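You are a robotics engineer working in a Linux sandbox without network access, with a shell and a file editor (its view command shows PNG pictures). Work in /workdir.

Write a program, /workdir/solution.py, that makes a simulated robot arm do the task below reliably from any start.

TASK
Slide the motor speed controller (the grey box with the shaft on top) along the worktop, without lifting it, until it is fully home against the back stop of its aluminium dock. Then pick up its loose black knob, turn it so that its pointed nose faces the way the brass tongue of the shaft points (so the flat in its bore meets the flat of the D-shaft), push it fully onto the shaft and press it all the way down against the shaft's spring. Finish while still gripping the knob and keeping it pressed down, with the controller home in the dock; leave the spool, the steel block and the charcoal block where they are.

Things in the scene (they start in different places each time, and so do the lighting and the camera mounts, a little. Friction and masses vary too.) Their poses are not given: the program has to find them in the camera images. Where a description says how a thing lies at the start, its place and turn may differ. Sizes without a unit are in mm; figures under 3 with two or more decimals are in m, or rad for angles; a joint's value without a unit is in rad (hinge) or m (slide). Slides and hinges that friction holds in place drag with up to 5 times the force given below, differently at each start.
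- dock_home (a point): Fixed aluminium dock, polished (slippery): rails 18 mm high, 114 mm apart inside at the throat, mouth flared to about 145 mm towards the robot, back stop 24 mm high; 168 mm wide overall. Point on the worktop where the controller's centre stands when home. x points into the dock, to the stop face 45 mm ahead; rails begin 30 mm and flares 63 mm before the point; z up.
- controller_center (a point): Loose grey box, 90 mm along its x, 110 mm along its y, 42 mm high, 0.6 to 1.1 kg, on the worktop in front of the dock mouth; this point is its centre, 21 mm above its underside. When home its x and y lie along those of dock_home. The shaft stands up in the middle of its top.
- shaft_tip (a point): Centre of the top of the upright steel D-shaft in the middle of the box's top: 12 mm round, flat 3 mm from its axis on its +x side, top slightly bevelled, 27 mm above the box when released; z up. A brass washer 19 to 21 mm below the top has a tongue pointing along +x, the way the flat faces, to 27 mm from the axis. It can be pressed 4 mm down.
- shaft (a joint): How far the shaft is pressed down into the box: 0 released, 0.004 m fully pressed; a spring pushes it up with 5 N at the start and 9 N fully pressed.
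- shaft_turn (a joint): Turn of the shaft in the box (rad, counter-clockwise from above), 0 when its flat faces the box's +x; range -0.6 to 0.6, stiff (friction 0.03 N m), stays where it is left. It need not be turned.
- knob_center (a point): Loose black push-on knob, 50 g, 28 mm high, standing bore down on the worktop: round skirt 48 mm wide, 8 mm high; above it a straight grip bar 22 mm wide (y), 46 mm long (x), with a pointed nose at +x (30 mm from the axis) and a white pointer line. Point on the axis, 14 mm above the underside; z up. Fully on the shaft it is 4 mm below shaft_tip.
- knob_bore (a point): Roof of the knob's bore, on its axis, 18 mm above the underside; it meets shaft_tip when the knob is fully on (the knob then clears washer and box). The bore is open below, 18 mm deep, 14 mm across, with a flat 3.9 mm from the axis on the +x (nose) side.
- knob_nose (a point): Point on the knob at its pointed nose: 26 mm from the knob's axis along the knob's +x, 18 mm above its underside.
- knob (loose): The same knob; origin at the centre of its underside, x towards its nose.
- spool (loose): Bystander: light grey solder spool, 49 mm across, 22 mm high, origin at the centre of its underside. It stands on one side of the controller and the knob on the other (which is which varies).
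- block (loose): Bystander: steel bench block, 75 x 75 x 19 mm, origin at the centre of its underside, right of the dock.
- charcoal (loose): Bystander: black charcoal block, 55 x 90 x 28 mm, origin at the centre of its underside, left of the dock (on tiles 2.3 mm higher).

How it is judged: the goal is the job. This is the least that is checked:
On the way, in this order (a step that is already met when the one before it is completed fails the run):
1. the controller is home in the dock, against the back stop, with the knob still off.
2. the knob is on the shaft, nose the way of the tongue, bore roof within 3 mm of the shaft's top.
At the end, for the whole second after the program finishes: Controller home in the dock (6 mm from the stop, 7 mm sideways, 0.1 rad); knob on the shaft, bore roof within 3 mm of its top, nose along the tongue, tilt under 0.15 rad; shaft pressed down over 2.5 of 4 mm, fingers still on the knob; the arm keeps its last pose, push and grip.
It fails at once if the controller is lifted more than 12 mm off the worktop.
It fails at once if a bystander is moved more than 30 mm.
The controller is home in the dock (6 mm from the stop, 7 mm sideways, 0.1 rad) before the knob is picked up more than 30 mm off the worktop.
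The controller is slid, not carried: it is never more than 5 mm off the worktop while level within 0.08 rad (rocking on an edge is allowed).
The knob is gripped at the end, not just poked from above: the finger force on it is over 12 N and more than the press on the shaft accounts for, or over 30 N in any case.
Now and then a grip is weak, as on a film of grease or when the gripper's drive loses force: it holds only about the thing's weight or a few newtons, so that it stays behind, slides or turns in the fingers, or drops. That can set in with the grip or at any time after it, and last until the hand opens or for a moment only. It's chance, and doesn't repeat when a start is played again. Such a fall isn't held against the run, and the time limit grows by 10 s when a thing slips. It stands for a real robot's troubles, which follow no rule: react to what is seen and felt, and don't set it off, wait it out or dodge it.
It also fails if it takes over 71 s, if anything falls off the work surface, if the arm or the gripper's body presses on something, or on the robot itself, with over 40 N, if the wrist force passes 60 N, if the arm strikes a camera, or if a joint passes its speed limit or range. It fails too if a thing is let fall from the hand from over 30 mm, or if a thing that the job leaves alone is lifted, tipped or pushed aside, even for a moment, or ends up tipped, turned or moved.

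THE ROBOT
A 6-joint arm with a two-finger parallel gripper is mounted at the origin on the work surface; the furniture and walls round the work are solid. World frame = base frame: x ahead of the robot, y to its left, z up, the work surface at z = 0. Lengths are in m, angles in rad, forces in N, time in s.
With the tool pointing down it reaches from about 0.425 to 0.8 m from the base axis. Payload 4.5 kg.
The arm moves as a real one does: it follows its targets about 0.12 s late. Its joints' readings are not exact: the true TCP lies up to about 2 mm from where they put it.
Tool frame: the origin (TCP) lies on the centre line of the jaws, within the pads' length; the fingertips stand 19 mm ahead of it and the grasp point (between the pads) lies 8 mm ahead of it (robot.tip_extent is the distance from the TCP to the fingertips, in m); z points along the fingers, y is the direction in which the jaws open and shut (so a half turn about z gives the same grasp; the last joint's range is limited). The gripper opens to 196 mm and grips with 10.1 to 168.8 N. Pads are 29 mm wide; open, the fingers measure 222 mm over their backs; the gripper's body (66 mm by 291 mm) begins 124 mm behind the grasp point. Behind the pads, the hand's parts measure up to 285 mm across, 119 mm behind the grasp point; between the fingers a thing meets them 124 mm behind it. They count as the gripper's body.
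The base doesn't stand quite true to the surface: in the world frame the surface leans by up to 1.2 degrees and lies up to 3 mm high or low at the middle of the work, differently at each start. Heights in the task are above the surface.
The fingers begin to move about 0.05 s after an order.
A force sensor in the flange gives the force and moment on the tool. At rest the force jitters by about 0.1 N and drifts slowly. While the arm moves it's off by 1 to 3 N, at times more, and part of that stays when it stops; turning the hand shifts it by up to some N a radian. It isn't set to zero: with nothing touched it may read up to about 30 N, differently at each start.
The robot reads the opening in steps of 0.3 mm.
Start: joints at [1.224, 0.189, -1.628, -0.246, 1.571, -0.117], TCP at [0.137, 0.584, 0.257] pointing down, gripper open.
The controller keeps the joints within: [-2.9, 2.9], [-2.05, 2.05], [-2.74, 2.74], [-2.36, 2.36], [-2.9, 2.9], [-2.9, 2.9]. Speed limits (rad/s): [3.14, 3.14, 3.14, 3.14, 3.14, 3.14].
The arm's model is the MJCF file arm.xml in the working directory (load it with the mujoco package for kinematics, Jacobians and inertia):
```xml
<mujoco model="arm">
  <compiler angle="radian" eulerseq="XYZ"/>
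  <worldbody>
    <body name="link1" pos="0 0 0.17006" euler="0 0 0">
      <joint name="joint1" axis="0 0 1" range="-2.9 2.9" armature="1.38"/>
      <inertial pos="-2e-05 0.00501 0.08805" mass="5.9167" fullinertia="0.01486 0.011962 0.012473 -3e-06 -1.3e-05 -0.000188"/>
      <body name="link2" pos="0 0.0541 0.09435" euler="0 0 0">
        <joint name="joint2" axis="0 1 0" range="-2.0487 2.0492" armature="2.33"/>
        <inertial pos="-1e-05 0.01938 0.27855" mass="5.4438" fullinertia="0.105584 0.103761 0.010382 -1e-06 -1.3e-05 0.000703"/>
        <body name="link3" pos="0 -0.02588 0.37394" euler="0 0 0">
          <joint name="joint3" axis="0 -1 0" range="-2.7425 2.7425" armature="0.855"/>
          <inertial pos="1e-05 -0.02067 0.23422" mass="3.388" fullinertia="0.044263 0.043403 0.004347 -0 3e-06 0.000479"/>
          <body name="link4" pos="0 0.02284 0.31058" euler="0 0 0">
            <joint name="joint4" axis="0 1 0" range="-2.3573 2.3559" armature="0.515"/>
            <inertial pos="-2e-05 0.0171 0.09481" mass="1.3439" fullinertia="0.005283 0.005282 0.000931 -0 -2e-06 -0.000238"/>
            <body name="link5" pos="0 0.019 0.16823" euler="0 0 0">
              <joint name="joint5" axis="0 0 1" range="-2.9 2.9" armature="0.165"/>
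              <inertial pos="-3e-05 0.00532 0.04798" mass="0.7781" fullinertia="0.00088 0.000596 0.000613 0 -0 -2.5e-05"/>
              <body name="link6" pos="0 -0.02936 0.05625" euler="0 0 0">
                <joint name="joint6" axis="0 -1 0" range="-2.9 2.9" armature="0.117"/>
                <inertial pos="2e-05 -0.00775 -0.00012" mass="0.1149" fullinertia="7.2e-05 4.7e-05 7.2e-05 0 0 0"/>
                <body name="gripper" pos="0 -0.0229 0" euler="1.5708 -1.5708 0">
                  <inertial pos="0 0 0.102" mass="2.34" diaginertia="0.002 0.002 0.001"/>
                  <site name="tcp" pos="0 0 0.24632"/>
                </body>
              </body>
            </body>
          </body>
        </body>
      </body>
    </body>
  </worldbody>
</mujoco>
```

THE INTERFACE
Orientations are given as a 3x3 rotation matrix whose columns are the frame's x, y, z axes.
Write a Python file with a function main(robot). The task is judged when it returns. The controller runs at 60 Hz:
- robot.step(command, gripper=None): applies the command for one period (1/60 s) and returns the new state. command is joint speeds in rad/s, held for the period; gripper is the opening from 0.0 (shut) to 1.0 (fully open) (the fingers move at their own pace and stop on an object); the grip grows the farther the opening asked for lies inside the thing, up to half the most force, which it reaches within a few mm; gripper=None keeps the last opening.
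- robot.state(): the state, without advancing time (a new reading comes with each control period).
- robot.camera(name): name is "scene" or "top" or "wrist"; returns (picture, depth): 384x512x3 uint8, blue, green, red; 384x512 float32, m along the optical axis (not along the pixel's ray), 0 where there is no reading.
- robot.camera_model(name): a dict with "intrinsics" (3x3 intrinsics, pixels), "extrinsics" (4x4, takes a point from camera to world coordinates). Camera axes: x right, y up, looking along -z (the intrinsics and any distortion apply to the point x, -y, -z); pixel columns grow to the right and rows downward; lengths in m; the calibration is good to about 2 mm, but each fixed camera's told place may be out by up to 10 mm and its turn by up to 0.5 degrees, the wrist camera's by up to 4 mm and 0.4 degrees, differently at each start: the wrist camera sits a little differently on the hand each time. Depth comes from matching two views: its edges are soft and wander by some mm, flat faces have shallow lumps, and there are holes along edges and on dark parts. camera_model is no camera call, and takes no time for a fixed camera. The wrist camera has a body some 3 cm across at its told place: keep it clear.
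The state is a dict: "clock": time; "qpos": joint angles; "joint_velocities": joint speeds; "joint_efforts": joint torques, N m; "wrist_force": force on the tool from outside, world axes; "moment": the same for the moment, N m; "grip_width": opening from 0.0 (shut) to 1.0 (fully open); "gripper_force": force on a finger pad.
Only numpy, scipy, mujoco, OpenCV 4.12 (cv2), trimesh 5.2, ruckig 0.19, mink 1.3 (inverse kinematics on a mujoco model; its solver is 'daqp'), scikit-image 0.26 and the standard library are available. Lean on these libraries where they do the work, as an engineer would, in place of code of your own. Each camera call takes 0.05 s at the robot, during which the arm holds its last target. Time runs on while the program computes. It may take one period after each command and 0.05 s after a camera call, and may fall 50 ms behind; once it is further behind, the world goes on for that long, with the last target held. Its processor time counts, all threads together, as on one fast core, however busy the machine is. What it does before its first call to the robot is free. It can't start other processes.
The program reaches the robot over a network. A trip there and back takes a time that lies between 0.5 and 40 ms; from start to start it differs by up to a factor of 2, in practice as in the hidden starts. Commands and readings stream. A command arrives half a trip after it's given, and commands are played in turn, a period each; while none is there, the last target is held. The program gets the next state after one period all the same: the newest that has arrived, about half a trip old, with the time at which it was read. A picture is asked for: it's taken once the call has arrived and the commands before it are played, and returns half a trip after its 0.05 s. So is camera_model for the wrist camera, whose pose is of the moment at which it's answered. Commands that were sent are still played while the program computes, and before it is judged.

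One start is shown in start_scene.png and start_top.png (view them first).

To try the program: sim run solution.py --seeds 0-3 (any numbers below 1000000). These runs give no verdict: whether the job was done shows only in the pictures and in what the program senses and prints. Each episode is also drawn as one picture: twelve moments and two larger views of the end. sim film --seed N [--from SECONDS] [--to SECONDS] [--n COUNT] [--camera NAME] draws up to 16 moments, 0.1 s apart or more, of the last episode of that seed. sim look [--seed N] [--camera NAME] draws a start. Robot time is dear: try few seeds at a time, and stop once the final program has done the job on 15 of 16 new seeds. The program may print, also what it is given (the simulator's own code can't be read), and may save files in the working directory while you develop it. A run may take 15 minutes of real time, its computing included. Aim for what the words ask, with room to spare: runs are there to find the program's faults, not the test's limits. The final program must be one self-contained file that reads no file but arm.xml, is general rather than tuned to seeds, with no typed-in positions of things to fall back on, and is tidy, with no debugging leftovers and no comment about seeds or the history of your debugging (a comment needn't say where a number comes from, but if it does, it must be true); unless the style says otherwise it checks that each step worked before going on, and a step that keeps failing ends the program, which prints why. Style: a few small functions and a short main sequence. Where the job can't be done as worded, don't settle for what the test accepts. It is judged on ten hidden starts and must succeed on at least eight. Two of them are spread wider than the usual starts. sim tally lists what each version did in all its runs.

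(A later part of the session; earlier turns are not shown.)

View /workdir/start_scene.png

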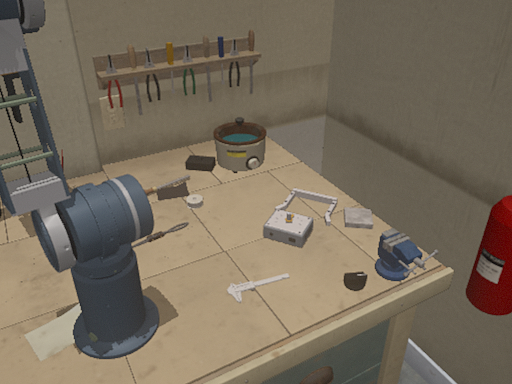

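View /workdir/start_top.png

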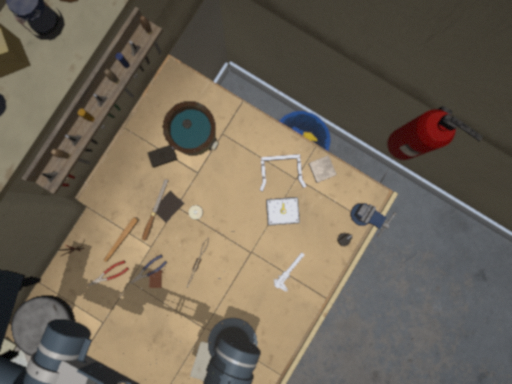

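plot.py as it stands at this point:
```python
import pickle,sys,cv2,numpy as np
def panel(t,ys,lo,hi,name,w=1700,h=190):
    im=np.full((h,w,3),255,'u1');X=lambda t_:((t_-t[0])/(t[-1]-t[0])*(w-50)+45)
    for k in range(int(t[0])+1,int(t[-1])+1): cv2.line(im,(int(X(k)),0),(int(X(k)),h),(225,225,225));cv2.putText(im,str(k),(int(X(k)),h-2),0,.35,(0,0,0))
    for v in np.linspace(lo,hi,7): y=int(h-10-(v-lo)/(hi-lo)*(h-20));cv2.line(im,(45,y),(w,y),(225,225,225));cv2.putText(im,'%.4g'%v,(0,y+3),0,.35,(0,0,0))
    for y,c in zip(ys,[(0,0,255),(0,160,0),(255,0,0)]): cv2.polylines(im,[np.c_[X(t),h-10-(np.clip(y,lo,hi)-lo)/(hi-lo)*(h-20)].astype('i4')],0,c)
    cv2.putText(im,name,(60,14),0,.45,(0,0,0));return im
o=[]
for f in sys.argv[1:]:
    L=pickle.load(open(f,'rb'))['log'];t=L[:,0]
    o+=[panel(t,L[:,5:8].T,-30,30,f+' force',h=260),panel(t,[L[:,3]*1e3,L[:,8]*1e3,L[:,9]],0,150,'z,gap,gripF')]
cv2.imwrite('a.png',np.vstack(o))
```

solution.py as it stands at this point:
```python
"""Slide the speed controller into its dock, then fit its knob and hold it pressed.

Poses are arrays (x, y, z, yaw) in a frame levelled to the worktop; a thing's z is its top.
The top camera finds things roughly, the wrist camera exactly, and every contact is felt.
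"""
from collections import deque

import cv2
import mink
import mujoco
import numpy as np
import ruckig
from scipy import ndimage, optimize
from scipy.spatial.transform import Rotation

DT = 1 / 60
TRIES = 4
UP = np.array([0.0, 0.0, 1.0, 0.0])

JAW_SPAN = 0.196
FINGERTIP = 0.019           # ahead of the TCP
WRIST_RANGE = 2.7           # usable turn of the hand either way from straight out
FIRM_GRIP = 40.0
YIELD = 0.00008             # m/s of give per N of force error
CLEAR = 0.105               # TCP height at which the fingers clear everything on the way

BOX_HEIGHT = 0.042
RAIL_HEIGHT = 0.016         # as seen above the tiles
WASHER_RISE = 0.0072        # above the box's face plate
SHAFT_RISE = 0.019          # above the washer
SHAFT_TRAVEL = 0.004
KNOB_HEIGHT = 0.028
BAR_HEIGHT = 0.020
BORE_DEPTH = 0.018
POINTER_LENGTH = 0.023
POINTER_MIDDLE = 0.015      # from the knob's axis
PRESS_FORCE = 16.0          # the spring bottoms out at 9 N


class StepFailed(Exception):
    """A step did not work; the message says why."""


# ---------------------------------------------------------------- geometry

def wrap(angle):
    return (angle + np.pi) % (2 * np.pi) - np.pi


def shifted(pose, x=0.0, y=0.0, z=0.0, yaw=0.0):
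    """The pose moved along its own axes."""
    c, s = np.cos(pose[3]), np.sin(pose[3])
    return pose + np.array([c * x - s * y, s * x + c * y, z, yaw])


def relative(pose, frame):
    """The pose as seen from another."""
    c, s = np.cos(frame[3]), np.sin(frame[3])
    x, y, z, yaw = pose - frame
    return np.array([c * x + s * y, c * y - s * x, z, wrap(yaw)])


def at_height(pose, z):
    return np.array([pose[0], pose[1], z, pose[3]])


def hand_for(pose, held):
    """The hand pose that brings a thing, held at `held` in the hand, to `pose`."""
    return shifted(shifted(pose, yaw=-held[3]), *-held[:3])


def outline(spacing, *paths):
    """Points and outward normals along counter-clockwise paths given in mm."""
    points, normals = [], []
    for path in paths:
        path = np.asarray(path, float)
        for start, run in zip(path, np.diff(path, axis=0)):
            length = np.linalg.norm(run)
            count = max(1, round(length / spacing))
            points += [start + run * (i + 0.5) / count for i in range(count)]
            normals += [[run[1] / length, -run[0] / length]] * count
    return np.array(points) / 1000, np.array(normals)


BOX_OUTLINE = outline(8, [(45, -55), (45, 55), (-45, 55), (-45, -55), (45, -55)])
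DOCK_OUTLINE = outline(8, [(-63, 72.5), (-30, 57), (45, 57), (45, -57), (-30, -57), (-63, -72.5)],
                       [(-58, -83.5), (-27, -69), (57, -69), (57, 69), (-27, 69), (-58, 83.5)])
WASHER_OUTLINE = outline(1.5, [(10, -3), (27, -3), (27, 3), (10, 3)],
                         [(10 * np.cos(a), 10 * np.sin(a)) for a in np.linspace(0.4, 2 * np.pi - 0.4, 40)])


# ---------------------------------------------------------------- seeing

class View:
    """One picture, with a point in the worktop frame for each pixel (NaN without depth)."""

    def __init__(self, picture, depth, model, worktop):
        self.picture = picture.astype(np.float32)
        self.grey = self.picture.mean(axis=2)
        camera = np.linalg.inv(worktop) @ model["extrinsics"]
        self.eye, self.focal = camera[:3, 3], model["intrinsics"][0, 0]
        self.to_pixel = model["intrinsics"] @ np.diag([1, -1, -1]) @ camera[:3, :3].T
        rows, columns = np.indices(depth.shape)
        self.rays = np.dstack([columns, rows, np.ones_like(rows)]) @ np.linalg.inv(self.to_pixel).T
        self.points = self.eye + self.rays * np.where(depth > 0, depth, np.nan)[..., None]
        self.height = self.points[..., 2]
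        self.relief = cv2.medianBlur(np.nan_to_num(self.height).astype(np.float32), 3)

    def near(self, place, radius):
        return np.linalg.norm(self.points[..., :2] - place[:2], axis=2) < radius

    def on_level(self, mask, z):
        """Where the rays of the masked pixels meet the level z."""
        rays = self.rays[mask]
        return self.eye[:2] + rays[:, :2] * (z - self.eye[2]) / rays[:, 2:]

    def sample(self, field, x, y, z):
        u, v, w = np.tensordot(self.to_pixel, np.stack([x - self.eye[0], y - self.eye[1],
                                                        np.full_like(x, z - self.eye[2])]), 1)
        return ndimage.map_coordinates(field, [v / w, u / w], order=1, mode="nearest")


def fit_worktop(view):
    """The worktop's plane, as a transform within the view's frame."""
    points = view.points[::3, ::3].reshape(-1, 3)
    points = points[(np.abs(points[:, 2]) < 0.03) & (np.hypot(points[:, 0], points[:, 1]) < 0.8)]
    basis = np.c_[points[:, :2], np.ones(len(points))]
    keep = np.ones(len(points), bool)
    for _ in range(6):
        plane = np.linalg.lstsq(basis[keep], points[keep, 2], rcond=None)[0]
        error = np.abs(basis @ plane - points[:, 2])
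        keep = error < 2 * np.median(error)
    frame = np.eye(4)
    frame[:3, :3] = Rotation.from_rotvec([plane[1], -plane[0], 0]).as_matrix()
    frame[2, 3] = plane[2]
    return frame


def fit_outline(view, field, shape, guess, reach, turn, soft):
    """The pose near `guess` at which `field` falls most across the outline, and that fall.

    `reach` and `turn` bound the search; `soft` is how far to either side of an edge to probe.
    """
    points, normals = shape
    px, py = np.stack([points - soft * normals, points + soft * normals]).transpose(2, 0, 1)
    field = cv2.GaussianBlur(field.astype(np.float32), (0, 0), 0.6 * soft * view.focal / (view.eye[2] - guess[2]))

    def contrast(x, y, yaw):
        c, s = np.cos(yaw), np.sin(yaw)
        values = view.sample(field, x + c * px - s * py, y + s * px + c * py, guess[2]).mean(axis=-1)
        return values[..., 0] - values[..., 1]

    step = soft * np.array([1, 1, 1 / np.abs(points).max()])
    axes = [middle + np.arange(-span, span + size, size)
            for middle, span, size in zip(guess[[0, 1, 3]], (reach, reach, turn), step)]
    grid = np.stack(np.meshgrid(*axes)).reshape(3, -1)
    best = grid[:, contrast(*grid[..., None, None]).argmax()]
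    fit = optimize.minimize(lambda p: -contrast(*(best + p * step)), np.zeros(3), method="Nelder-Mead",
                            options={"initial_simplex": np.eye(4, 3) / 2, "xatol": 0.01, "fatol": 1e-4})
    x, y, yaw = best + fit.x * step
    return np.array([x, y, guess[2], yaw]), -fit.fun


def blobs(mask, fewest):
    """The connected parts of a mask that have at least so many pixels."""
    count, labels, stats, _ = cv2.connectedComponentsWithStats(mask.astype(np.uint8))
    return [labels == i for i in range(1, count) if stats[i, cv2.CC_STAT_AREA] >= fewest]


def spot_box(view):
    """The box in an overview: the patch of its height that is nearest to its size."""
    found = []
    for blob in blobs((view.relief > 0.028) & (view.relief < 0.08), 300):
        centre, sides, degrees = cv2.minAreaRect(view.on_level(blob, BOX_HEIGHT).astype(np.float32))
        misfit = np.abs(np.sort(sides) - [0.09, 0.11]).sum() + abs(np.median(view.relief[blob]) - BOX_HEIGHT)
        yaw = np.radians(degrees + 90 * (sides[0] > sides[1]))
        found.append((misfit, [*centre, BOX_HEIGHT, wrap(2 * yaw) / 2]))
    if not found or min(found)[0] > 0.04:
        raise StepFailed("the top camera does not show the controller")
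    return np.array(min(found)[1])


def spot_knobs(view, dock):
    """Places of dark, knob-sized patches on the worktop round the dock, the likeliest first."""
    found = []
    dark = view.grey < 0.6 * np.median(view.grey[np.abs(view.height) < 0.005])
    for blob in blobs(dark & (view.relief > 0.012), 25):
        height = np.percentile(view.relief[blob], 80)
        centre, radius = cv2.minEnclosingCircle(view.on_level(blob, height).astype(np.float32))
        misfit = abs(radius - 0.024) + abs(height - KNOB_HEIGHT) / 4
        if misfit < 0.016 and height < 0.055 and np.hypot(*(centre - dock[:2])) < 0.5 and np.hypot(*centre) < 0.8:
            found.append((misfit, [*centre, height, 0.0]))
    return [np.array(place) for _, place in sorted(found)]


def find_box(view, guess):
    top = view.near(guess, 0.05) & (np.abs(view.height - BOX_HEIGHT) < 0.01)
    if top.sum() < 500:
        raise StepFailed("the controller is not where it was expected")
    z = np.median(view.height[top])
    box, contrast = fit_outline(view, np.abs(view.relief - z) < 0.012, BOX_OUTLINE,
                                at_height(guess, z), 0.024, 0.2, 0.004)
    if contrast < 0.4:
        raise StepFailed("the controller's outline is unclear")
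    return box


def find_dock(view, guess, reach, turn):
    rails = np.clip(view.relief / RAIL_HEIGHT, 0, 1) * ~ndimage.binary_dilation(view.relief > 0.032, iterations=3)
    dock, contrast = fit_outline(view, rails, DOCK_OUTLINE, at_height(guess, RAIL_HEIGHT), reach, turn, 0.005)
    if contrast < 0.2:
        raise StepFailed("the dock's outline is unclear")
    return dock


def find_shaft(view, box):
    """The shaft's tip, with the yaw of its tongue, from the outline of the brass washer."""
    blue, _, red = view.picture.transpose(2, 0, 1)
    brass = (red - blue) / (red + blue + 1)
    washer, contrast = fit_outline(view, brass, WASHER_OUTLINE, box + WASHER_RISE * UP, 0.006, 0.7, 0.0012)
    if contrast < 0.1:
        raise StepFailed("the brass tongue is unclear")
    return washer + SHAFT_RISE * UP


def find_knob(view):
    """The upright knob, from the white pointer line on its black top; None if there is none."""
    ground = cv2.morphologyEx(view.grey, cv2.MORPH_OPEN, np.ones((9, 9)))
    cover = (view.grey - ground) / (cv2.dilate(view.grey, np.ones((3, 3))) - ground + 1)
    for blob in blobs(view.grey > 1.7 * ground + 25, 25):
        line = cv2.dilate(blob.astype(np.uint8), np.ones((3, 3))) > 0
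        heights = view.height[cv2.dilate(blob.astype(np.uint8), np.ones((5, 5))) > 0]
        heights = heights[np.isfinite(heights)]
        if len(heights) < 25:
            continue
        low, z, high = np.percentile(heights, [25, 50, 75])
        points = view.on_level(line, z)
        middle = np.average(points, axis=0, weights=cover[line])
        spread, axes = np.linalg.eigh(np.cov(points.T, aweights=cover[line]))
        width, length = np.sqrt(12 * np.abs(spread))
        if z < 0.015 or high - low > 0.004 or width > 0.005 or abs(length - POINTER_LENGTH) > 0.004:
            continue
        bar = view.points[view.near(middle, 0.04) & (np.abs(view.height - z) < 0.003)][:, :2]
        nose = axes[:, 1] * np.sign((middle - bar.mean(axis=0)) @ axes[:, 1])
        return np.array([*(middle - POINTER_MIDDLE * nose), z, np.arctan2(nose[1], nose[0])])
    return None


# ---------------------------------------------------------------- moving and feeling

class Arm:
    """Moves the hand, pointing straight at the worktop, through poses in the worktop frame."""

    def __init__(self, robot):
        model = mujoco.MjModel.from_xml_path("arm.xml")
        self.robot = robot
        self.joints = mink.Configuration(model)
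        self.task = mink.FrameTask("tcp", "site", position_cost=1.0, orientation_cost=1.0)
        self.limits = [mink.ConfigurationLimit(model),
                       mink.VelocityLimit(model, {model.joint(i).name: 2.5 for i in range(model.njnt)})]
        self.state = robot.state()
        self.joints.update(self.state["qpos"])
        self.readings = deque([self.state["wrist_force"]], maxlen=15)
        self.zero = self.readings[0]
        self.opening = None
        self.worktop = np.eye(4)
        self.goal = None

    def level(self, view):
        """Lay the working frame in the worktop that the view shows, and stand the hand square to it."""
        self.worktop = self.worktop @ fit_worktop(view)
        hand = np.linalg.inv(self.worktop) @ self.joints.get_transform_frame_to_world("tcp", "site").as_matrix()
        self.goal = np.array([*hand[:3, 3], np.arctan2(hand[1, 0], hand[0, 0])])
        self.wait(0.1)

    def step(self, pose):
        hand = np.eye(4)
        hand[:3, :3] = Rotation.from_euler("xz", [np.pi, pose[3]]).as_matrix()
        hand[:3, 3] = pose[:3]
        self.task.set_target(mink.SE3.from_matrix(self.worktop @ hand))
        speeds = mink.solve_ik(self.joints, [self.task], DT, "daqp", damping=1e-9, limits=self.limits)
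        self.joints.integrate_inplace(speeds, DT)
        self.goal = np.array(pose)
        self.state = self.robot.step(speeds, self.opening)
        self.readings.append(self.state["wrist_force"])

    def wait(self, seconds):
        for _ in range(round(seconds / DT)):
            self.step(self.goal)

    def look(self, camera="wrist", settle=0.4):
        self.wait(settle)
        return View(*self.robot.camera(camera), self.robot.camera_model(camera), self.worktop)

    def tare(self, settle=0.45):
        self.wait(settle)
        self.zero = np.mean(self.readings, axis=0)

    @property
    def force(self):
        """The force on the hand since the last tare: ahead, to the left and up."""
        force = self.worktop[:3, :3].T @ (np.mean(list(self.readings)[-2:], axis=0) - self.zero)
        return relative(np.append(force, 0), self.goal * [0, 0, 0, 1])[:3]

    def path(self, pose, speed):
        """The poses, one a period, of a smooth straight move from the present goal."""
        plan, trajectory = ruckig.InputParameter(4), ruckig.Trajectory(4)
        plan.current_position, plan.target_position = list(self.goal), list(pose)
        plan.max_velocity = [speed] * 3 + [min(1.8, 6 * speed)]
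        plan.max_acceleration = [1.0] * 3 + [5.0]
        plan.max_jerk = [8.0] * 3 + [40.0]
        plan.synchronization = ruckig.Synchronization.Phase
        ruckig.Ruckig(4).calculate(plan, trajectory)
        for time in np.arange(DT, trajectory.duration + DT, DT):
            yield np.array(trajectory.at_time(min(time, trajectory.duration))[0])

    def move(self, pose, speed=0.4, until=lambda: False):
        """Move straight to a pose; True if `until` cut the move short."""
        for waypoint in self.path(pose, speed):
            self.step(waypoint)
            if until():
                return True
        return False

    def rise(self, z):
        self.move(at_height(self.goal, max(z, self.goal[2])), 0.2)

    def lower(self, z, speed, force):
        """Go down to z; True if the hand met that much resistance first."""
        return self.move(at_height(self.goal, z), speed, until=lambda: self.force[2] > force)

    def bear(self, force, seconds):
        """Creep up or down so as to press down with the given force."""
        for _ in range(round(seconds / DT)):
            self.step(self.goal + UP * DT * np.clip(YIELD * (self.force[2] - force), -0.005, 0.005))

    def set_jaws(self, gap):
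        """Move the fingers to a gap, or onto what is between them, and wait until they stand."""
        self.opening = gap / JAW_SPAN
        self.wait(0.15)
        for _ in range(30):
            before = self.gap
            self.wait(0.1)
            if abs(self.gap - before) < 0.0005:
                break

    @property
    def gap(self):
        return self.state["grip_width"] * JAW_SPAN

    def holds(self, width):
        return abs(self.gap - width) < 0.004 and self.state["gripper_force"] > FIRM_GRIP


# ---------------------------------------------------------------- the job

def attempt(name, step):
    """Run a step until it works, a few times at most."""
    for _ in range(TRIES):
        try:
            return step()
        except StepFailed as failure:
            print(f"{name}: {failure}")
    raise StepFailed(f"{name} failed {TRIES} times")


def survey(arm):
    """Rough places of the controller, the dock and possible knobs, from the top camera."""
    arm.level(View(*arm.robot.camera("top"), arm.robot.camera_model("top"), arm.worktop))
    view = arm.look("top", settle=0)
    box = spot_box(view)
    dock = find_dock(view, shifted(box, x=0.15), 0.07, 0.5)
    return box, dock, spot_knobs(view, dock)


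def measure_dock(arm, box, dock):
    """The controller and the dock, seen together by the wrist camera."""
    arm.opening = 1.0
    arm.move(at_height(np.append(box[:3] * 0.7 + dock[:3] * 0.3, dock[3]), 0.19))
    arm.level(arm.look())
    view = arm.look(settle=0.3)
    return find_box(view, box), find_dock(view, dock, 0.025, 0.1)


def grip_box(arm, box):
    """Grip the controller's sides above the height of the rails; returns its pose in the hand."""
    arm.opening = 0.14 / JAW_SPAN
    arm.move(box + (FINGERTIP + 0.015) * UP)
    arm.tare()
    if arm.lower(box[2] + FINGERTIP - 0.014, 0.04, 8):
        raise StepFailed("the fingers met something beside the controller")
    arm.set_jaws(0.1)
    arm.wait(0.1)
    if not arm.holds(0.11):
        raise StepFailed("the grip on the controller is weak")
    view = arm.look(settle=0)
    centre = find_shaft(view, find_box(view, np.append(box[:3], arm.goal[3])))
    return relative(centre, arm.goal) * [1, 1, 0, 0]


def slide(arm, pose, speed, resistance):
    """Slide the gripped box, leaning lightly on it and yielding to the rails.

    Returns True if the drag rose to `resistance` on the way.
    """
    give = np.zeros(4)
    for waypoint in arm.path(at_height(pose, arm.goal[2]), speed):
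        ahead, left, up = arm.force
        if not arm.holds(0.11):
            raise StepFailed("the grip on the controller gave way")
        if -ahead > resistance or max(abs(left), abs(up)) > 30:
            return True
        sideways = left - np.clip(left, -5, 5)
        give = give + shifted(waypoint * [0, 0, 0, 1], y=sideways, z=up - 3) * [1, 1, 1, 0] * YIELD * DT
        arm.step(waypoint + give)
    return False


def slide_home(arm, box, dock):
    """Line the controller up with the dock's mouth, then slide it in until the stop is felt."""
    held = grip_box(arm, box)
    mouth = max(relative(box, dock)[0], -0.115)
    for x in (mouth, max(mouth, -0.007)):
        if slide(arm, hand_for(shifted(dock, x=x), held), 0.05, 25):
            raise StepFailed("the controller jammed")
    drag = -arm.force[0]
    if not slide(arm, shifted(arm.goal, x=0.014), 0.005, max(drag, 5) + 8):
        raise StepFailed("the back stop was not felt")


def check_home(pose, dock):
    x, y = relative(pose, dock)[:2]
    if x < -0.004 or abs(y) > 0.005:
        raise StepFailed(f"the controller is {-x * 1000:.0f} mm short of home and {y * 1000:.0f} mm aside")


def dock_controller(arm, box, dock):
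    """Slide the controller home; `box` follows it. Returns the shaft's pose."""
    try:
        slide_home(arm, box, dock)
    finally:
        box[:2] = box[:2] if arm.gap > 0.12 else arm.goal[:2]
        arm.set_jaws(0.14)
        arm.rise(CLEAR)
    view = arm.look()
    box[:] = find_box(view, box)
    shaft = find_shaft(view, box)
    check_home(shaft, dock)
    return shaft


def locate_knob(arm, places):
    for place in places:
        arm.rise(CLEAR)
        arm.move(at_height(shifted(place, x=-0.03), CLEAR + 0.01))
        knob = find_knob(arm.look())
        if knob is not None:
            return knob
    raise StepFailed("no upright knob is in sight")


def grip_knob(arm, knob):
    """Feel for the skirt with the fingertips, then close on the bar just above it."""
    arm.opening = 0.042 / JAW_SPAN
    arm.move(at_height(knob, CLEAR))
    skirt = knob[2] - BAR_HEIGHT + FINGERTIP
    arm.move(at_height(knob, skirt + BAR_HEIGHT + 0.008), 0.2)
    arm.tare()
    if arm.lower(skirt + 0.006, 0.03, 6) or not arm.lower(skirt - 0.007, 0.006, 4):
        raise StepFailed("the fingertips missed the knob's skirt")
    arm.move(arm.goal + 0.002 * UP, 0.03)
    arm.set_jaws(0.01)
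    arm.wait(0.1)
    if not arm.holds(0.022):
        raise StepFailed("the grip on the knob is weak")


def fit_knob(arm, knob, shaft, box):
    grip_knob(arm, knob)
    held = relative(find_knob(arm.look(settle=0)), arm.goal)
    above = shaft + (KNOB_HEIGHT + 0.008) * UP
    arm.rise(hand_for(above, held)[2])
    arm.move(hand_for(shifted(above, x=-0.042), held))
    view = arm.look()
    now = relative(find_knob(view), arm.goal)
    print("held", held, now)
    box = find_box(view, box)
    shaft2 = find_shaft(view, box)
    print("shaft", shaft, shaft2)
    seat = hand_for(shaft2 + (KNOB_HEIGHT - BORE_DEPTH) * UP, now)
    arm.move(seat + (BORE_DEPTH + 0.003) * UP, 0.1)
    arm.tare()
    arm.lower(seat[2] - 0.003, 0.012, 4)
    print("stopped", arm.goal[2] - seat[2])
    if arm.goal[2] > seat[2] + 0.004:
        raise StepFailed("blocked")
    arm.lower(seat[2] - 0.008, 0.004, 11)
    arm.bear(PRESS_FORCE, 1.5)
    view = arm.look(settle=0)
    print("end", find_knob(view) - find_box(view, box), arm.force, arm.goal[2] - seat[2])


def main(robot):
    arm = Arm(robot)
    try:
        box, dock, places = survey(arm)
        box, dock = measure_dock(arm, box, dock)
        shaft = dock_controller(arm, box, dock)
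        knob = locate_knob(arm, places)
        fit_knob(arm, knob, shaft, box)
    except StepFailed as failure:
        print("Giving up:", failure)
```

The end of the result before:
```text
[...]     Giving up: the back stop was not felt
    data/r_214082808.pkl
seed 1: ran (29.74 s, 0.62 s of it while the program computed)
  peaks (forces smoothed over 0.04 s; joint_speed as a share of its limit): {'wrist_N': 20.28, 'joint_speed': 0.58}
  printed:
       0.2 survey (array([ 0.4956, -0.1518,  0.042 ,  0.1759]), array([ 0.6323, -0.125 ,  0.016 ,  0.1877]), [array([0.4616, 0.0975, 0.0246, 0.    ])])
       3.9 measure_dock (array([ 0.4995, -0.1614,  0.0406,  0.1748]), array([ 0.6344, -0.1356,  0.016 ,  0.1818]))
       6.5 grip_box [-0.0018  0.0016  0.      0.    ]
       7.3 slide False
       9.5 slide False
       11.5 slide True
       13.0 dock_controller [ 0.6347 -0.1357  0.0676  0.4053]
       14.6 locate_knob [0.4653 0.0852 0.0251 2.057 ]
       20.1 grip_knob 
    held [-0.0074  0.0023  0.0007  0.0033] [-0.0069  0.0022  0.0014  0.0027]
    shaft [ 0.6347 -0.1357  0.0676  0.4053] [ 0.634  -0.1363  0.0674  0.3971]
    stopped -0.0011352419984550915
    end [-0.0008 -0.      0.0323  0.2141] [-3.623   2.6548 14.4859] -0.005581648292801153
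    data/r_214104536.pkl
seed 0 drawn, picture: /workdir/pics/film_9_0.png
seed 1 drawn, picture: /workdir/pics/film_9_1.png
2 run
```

```bash
cd /workdir; python plot.py data/r_214082808.pkl data/r_214104536.pkl
python - <<'E'
import pickle,cv2,numpy as np
o=[]
for f in ['data/r_214082808.pkl','data/r_214104536.pkl']:
    o+=[v[1][:280] for v in pickle.load(open(f,'rb'))['views'][3:]]
o+=[o[0]*0]*(-len(o)%3)
cv2.imwrite('b.png',np.vstack([np.hstack(o[i:i+3]) for i in range(0,len(o),3)]))
E
```

View /workdir/a.png

View /workdir/b.png

View /workdir/pics/film_9_1.png

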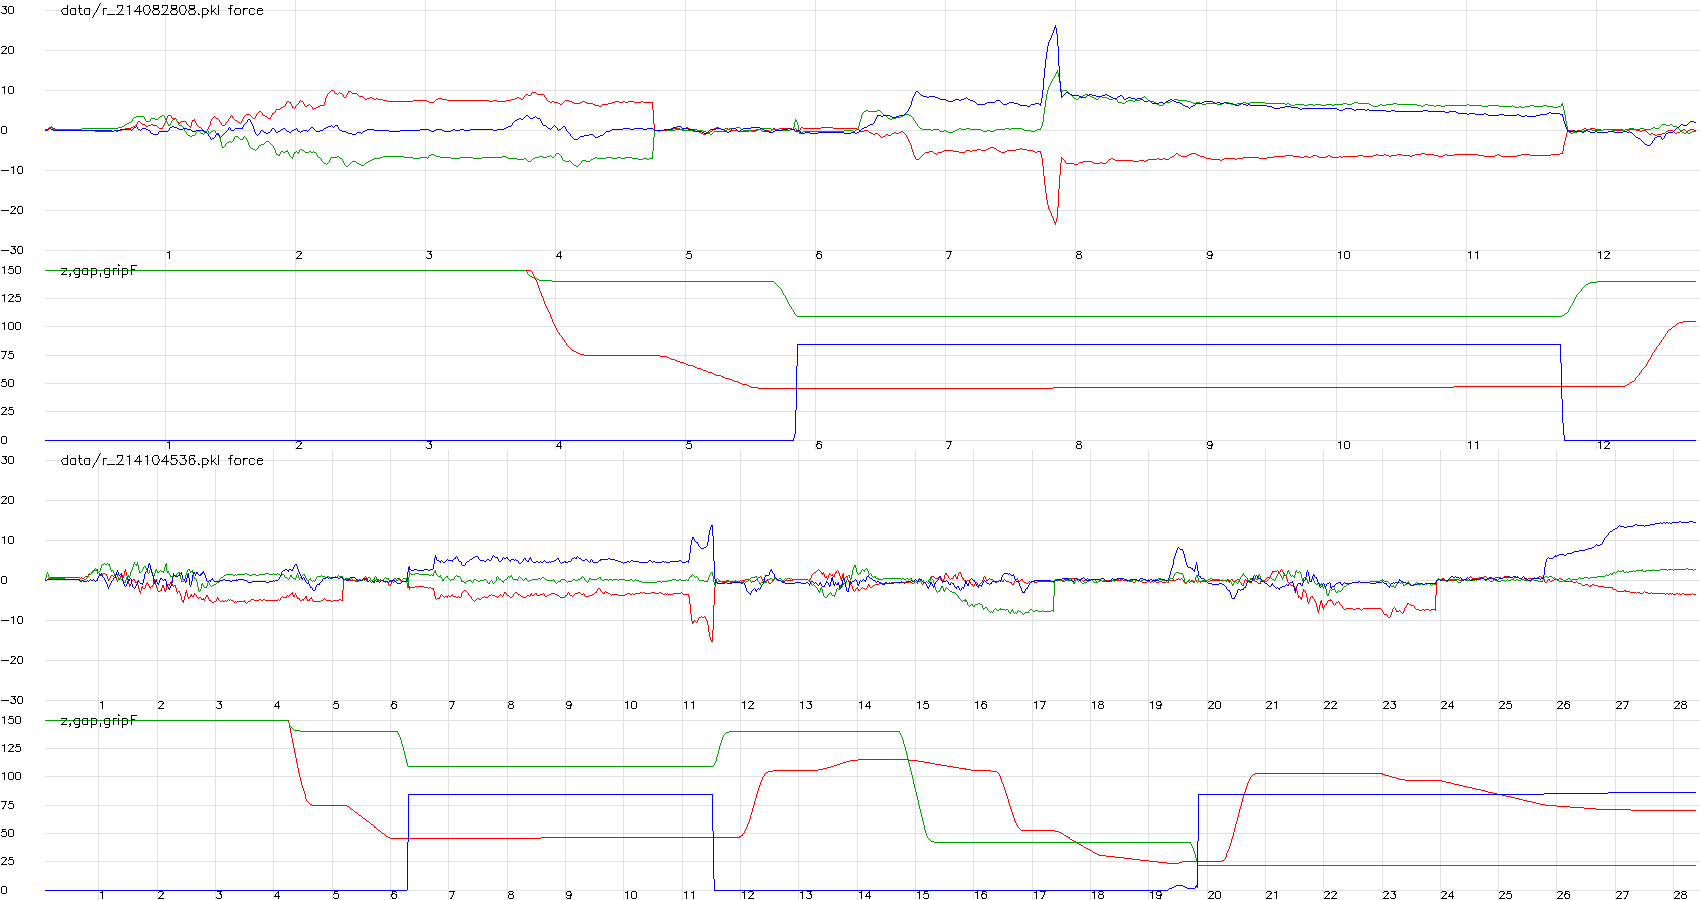

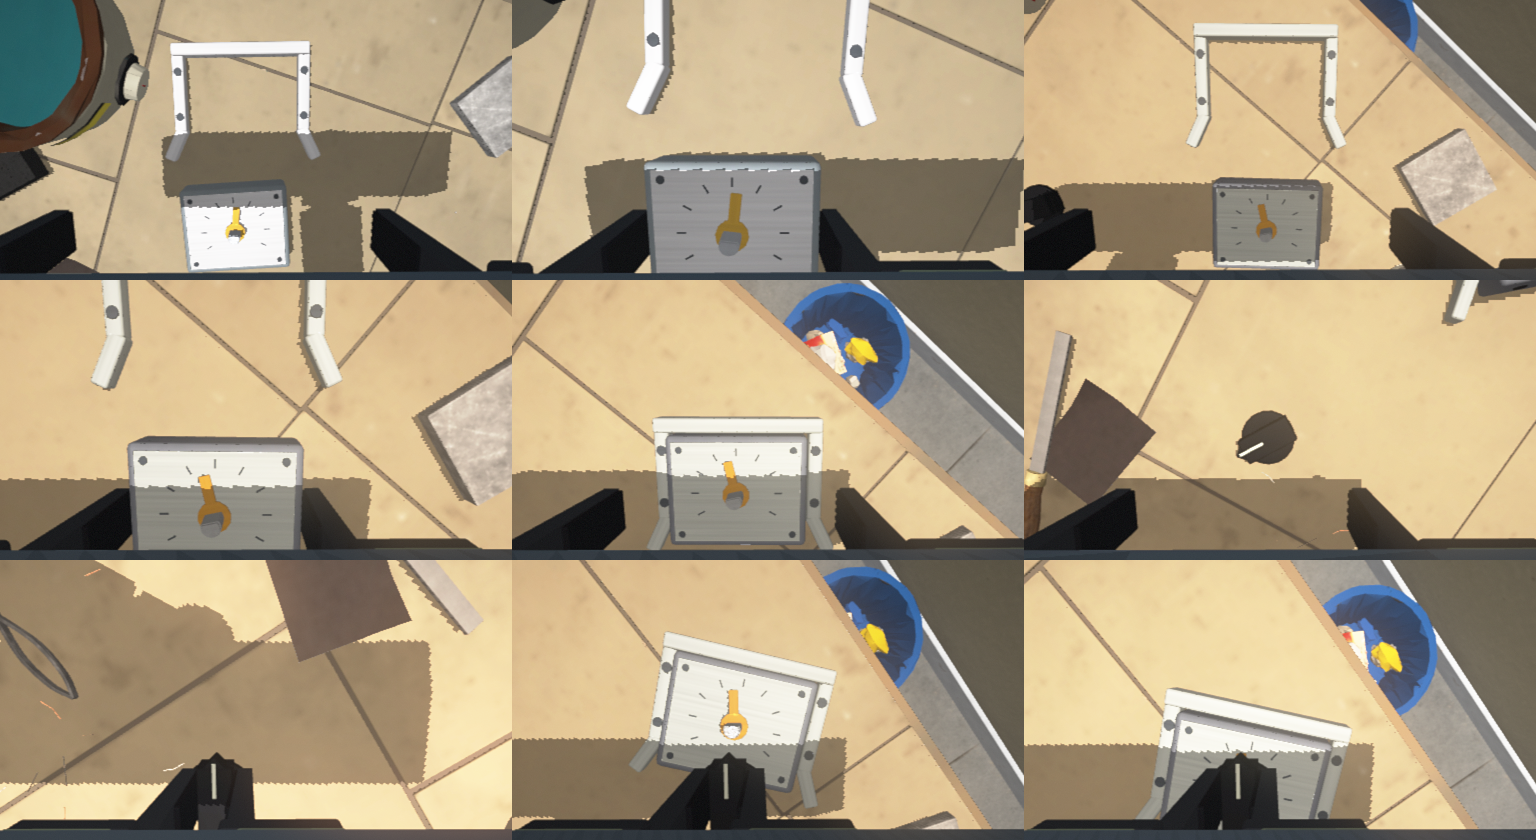

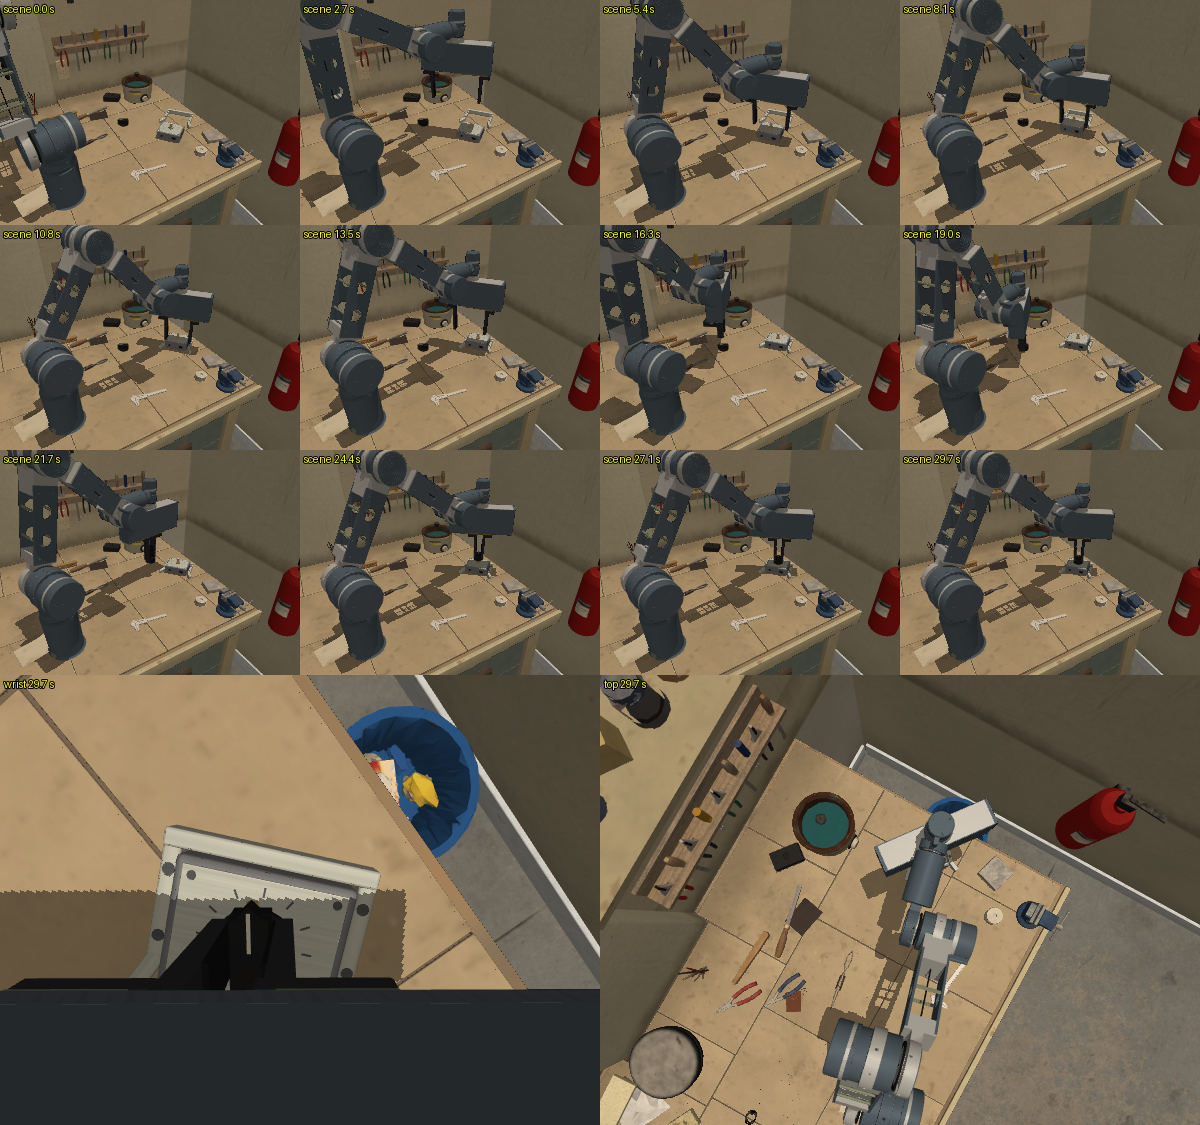

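```bash
cd /workdir; python - <<'E'
s=open('solution.py').read()
def between(a,b,new):
    global s
    i=s.index(a);j=s.index(b,i) if b else len(s);s=s[:i]+new+s[j:]
between("def find_box(","def find_dock(",'''def plate_height(view, place):
    """Height of the controller's face plate round a place."""
    plate = view.near(place, 0.05) & (np.abs(view.height - BOX_HEIGHT) < 0.008)
    if plate.sum() < 500:
        raise StepFailed("the controller is not where it was expected")
    return np.median(view.height[plate])


def find_box(view):
    guess = spot_box(view)
    z = plate_height(view, guess)
    box, contrast = fit_outline(view, np.abs(view.relief - z) < 0.012, BOX_OUTLINE,
                                at_height(guess, z), 0.016, 0.2, 0.004)
    if contrast < 0.4:
        raise StepFailed("the controller's outline is unclear")
    return box


''')
between("def find_shaft(","def find_knob(",'''def find_shaft(view, box):
    """The shaft's tip, with the yaw of its tongue, from the brass washer near the box's pose."""
    blue, _, red = view.picture.transpose(2, 0, 1)
    guess = at_height(box, plate_height(view, box) + WASHER_RISE)
    washer, contrast = fit_outline(view, (red - blue) / (red + blue + 1), WASHER_OUTLINE, guess, 0.009, 0.7, 0.0012)
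    if contrast < 0.2:
        raise StepFailed("the brass tongue is not where it was expected")
    return washer + SHAFT_RISE * UP


''')
s=s.replace('"the top camera does not show the controller"','"the controller is not in sight"')
s=s.replace("from collections import deque\n","from collections import deque\nfrom dataclasses import dataclass\n")
s=s.replace("YIELD = 0.00008 ","YIELD = 0.0002  ").replace("CLEAR = 0.105 ","CLEAR = 0.15  ").replace("WRIST_RANGE = 2.7 ","WRIST_RANGE = 2.75")
s=s.replace("BOX_HEIGHT = 0.042\n","BOX_HEIGHT = 0.042\nBOX_WIDTH = 0.11\n").replace("BAR_HEIGHT = 0.020\n","BAR_HEIGHT = 0.020\nBAR_WIDTH = 0.022\n")
s=s.replace('''    def holds(self, width):
        return abs(self.gap - width) < 0.004 and self.state["gripper_force"] > FIRM_GRIP
''','''    def spans(self, width):
        return abs(self.gap - width) < 0.004

    def holds(self, width):
        return self.spans(width) and self.state["gripper_force"] > FIRM_GRIP
''')
between("# ---------------------------------------------------------------- the job",None,'''# ---------------------------------------------------------------- the controller

@dataclass
class Scene:
    """What is known so far."""
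    box: np.ndarray
    dock: np.ndarray
    knob_places: list           # where to look for the knob, the likeliest first
    shaft: np.ndarray = None
    jaw_offset: float = 0.0     # how far to the left the wrist camera sees a thing centred in the jaws


def survey(arm):
    """Rough places of the controller, the dock and the knob, from the top camera."""
    arm.level(View(*arm.robot.camera("top"), arm.robot.camera_model("top"), arm.worktop))
    view = arm.look("top", settle=0)
    box = spot_box(view)
    dock = find_dock(view, shifted(box, x=0.15), 0.07, 0.5)
    places = spot_knobs(view, dock)
    if not places:
        raise StepFailed("the knob is not in sight")
    return Scene(box, dock, places)


def overlook_dock(arm, scene):
    """A wrist view of the controller and the dock together."""
    arm.rise(CLEAR)
    arm.opening = 1.0
    arm.move(shifted(np.array([*scene.box[:2], 0.19, scene.dock[3]]), x=0.03))
    return arm.look()


def measure_dock(arm, scene):
    arm.level(overlook_dock(arm, scene))
    scene.dock = find_dock(arm.look(settle=0.3), scene.dock, 0.025, 0.1)


def grip_box(arm, scene):
    """Grip the controller's sides above the height of the rails; returns its pose in the hand."""
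    grasp = shifted(scene.box, y=-scene.jaw_offset, z=FINGERTIP - 0.014)
    arm.opening = (BOX_WIDTH + 0.03) / JAW_SPAN
    arm.move(grasp + 0.025 * UP)
    arm.tare()
    if arm.lower(grasp[2], 0.04, 8):
        raise StepFailed("the fingers met something beside the controller")
    arm.close_on(BOX_WIDTH)
    held = relative(find_shaft(arm.look(settle=0), scene.box), arm.goal) * [1, 1, 0, 0]
    scene.jaw_offset = held[1]
    return held


def slide(arm, pose, speed, resistance):
    """Slide the gripped box, leaning lightly on it and yielding to the rails.

    Returns True if the drag rose to `resistance` on the way.
    """
    give = np.zeros(4)
    for waypoint in arm.path(at_height(pose, arm.goal[2]), speed):
        ahead, left, up = arm.force
        if not arm.holds(BOX_WIDTH):
            raise StepFailed("the grip gave way")
        if max(abs(left), abs(up)) > 30:
            raise StepFailed("the controller jammed")
        if -ahead > resistance:
            return True
        give += YIELD * DT * np.array([*shifted(waypoint * [0, 0, 0, 1], y=left - np.clip(left, -5, 5))[:2], up - 3, 0])
        arm.step(waypoint + give)
    return False


def slide_home(arm, scene):
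    """Line the controller up with the dock's mouth, then slide it in until the stop is felt."""
    held = grip_box(arm, scene)
    mouth = max(relative(scene.box, scene.dock)[0], -0.12)
    for x in (mouth, max(mouth, -0.006)):
        if slide(arm, hand_for(shifted(scene.dock, x=x), held), 0.05, 25):
            raise StepFailed("the controller jammed")
    drag = np.clip(-arm.force[0], 5, 15)
    if not slide(arm, shifted(arm.goal, x=0.014), 0.006, drag + 8):
        raise StepFailed("the back stop was not felt")


def check_home(pose, dock, tolerance):
    x, y = relative(pose, dock)[:2]
    if x < -tolerance or abs(y) > tolerance + 0.002:
        raise StepFailed(f"the controller is {-x * 1000:.0f} mm short of home and {y * 1000:.0f} mm aside")


def dock_controller(arm, scene):
    """Slide the controller home, let go, and see that it is there."""
    scene.box = find_box(overlook_dock(arm, scene))
    try:
        slide_home(arm, scene)
    finally:
        arm.set_jaws(BOX_WIDTH + 0.03)
    arm.rise(CLEAR)
    scene.shaft = find_shaft(arm.look(), scene.dock)
    check_home(scene.shaft, scene.dock, 0.003)


# ---------------------------------------------------------------- the knob

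def locate_knob(arm, scene):
    arm.rise(CLEAR)
    arm.opening = 0.09 / JAW_SPAN
    for place in scene.knob_places:
        arm.move(np.array([*place[:2], CLEAR, scene.dock[3]]))
        knob = find_knob(arm.look())
        if knob is not None:
            return knob
    raise StepFailed("no upright knob is in sight")


def see_knob(arm, settle=0.4):
    """The view, and the pose of the knob that should be right under the hand."""
    view = arm.look(settle=settle)
    knob = find_knob(view)
    if knob is None or np.hypot(*(knob - arm.goal)[:2]) > 0.025:
        raise StepFailed("the knob is not upright under the hand")
    return view, knob


def grip_knob(arm, scene, knob):
    """Feel for the skirt with the fingertips, then close on the bar just above it."""
    arm.opening = (BAR_WIDTH + 0.018) / JAW_SPAN
    arm.move(at_height(knob, arm.goal[2]))
    arm.move(knob + (FINGERTIP + 0.012) * UP, 0.2)
    _, seen = see_knob(arm)
    arm.tare(0.1)
    grasp = shifted(np.append(seen[:3], knob[3]), y=-scene.jaw_offset, z=FINGERTIP - BAR_HEIGHT)
    arm.move(at_height(grasp, arm.goal[2]), 0.1)
    if arm.lower(grasp[2] + 0.006, 0.03, 6) or not arm.lower(grasp[2] - 0.009, 0.007, 3.5):
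        raise StepFailed("the fingertips missed the knob's skirt")
    arm.move(arm.goal + 0.002 * UP, 0.03)
    arm.wait(0.1)
    arm.close_on(BAR_WIDTH)


def release_knob(arm):
    arm.set_jaws(BAR_WIDTH + 0.018)
    arm.rise(CLEAR)


def bring_nose_in_reach(arm, scene, knob):
    """The knob's pose with a yaw that the wrist can take; one that faces the base is twisted first."""
    for _ in range(TRIES):
        straight = np.arctan2(knob[1], knob[0]) - 0.14
        turn = wrap(knob[3] - straight)
        if abs(turn) < WRIST_RANGE:
            return np.append(knob[:3], straight + turn)
        grip_knob(arm, scene, np.append(knob[:3], straight + wrap(turn + np.pi)))
        arm.move(shifted(arm.goal, yaw=-np.sign(turn)), 0.2)
        release_knob(arm)
        knob = locate_knob(arm, scene)
    raise StepFailed("the knob's nose stays out of the wrist's reach")


def carry(arm, pose, held):
    """Bring the knob to a pose and see that it sits in the hand as before; returns `see_knob`'s result."""
    if arm.move(hand_for(pose, held), 0.25, until=lambda: not arm.spans(BAR_WIDTH)):
        raise StepFailed("the knob slipped out of the fingers")
    view, knob = see_knob(arm)
    if np.linalg.norm((relative(knob, arm.goal) - held)[:3]) > 0.0025:
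        raise StepFailed("the knob slipped in the fingers")
    return view, knob


def set_down(arm, place):
    """Stand a badly held knob where it was picked up."""
    arm.move(np.array([*place[:2], arm.goal[2], arm.goal[3]]), 0.15)
    if arm.spans(BAR_WIDTH):
        arm.move(at_height(arm.goal, min(arm.goal[2], place[2] + 0.025)), 0.1)
        arm.tare()
        arm.lower(place[2] - 0.008, 0.015, 4)


def insert(arm, scene, held):
    """Lower the bore over the shaft; if it catches on the top, try a ring of nearby spots."""
    seat = hand_for(scene.shaft + (KNOB_HEIGHT - BORE_DEPTH) * UP, held)
    ring = [(0.0014 * np.cos(a), 0.0014 * np.sin(a)) for a in np.pi / 3 * np.array([0, 3, 1, 4, 2, 5])]
    for x, y in [(0, 0), *ring]:
        arm.rise(seat[2] + BORE_DEPTH + 0.002)
        arm.move(shifted(seat, x, y, BORE_DEPTH + 0.002), 0.1)
        arm.tare(0.3)
        arm.lower(seat[2] - 0.003, 0.014, 4)
        if arm.goal[2] < seat[2] + 0.003:
            return
        if not arm.spans(BAR_WIDTH):
            break
    arm.rise(seat[2] + BORE_DEPTH + 0.008)
    raise StepFailed("the knob does not go onto the shaft")


def put_on_shaft(arm, scene, knob):
    """Take the gripped knob from where it stands to the shaft, and onto it."""
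    held = relative(see_knob(arm, settle=0)[1], arm.goal)
    viewpoint = shifted(scene.shaft, x=-0.04, z=KNOB_HEIGHT + 0.008)
    try:
        carry(arm, np.append(knob[:3] + [0, 0, 0.012], arm.goal[3]), held)
        if not arm.holds(BAR_WIDTH):
            raise StepFailed("the grip gave way")
        arm.rise(hand_for(viewpoint, held)[2])
        view, seen = carry(arm, viewpoint, held)
        scene.shaft = find_shaft(view, scene.dock)
        insert(arm, scene, relative(seen, arm.goal))
    except StepFailed:
        if arm.spans(BAR_WIDTH):
            scene.knob_places.insert(0, arm.goal)
            set_down(arm, knob)
        scene.knob_places = [arm.goal, *scene.knob_places[:1], knob, scene.shaft]
        raise


def press(arm, scene):
    """Press the shaft to the end of its travel with a firm grip, and see that all is in place."""
    for _ in range(TRIES):
        arm.lower(arm.goal[2] - 0.01, 0.005, PRESS_FORCE - 5)
        arm.bear(PRESS_FORCE, 1.0)
        view, knob = see_knob(arm, settle=0)
        arm.wait(0.05)
        if arm.holds(BAR_WIDTH):
            break
        print("pressing: the grip gave way")
        arm.move(arm.goal + (SHAFT_TRAVEL + 0.002) * UP, 0.03)
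        arm.set_jaws(BAR_WIDTH + 0.012)
        arm.set_jaws(BAR_WIDTH - 0.012)
    else:
        raise StepFailed("the grip stays weak")
    check_home(knob, scene.dock, 0.005)
    bottomed = WASHER_RISE + SHAFT_RISE - SHAFT_TRAVEL + KNOB_HEIGHT - BORE_DEPTH
    proud = knob[2] - plate_height(view, knob) - bottomed
    if proud > 0.0015 or arm.force[2] < PRESS_FORCE - 5:
        raise StepFailed(f"the knob stands {proud * 1000:.1f} mm high under {arm.force[2]:.0f} N")


def fit_knob(arm, scene):
    """Pick the knob up wherever it stands, put it on the shaft and hold it pressed."""
    try:
        knob = bring_nose_in_reach(arm, scene, locate_knob(arm, scene))
        scene.knob_places = [knob, scene.shaft]
        grip_knob(arm, scene, knob)
        if np.hypot(*(knob - scene.shaft)[:2]) > 0.008 or knob[2] > scene.shaft[2] + BAR_HEIGHT:
            put_on_shaft(arm, scene, knob)
        scene.knob_places = [scene.shaft, knob]
        press(arm, scene)
    except StepFailed:
        release_knob(arm)
        raise


# ---------------------------------------------------------------- the job

def attempt(name, step, *arguments):
    """Run a step until it works, a few times at most."""
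    for _ in range(TRIES):
        try:
            return step(*arguments)
        except StepFailed as failure:
            print(f"{name}: {failure}")
    raise StepFailed(f"{name} failed {TRIES} times")


def main(robot):
    arm = Arm(robot)
    try:
        scene = attempt("surveying", survey, arm)
        attempt("measuring the dock", measure_dock, arm, scene)
        attempt("docking", dock_controller, arm, scene)
        attempt("fitting the knob", fit_knob, arm, scene)
        print(f"Done: controller home, knob on the shaft and pressed with {arm.force[2]:.0f} N.")
    except StepFailed as failure:
        print(f"Giving up: {failure}.")
''')
s=s.replace('''    @property
    def gap(self):''','''    def close_on(self, width):
        self.set_jaws(width - 0.012)
        self.wait(0.1)
        if not self.holds(width):
            raise StepFailed(f"the grip is {self.state['gripper_force']:.0f} N over {self.gap * 1000:.0f} mm")

    @property
    def gap(self):''')
s=s.replace('''    def rise(self, z):
        self.move(at_height(self.goal, max(z, self.goal[2])), 0.2)''','''    def rise(self, z):
        if z > self.goal[2]:
            self.move(at_height(self.goal, z), 0.2)''')
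open('solution.py','w').write(s)
E
cat > t2.py <<'E'
import solution as S
from solution import *
import pickle
np.set_printoptions(precision=4,suppress=True,linewidth=150)
fo=S.fit_outline
def g(*a):
    r=fo(*a);print('   contrast %.2f'%r[1],end=' ');return r
S.fit_outline=g
for f in ['data/r_214082808.pkl','data/r_214104536.pkl']:
    V=pickle.load(open(f,'rb'))['views']
    box=find_box(View(*V[3][1:]));print(box); print(find_dock(View(*V[3][1:]),shifted(box,.135),.025,.1))
    print(relative(find_shaft(View(*V[4][1:]),box),V[4][0][1:]))
    for dx in (.014,.02,-.016):
        try: print(relative(find_shaft(View(*V[4][1:]),shifted(box,dx)),V[4][0][1:]))
        except StepFailed as e: print(e)
print(find_shaft(View(*V[5][1:]),V[5][0][1:]))
# joints close to the base
m=mujoco.MjModel.from_xml_path('arm.xml');c=mink.Configuration(m);c.update(np.array([0,.189,-1.628,-.246,1.571,0]));t=mink.FrameTask('tcp','site',1,1)
for r in (.8,.45,.42,.38,.35):
  for z in (.025,.19):
    T=np.diag([1.,-1,-1,1]);T[:3,3]=r,0,z;t.set_target(mink.SE3.from_matrix(T))
    for _ in range(60): c.integrate_inplace(mink.solve_ik(c,[t],DT,'daqp',1e-3)*.5,DT)
    print(r,z,c.q,np.linalg.norm(t.compute_error(c)).round(4))
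E
python t2.py
```

```text
   contrast 0.82 [ 0.5093  0.0198  0.0405 -0.1408]
   contrast 0.83 [ 0.6345 -0.013   0.016  -0.1938]
   contrast 0.32 [-0.001  -0.001   0.0214 -0.114 ]
   contrast 0.32 [-0.001  -0.001   0.0214 -0.1139]
   contrast 0.11 the brass tongue is not where it was expected
   contrast 0.32 [-0.001  -0.001   0.0215 -0.1145]
   contrast 0.82 [ 0.4995 -0.1615  0.0406  0.1746]
   contrast 0.84 [ 0.6344 -0.1356  0.016   0.182 ]
   contrast 0.32 [-0.0018  0.0016  0.0214  0.2173]
   contrast 0.32 [-0.0018  0.0016  0.0214  0.2172]
   contrast 0.11 the brass tongue is not where it was expected
   contrast 0.32 [-0.0017  0.0015  0.0215  0.2171]
   contrast 0.29 [ 0.6347 -0.1357  0.0676  0.4056]
0.8 0.025 [-0.0877  0.9528 -1.1499 -0.5319  1.5708 -0.0877] 0.0
0.8 0.19 [-0.0877  0.7856 -0.9149 -0.1297  1.5708 -0.0877] 0.0
0.45 0.025 [-0.1563  0.3307 -2.4878 -1.2477  1.5708 -0.1563] 0.0
0.45 0.19 [-0.1563 -0.1454 -2.205  -0.4887  1.5708 -0.1563] 0.0
0.42 0.025 [-0.1676  0.289  -2.5818 -1.3     1.5708 -0.1676] 0.0
0.42 0.19 [-0.1676 -0.2375 -2.2733 -0.465   1.5708 -0.1676] 0.0
0.38 0.025 [-0.1854  0.2359 -2.706  -1.3711  1.5708 -0.1854] 0.0
0.38 0.19 [-0.1854 -0.3711 -2.3537 -0.4118  1.5708 -0.1854] 0.0
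0.35 0.025 [-0.1935  0.1647 -2.7425 -1.3311  1.57   -0.1935] 0.0156
0.35 0.19 [-0.2015 -0.481  -2.4047 -0.3529  1.5708 -0.2015] 0.0
```

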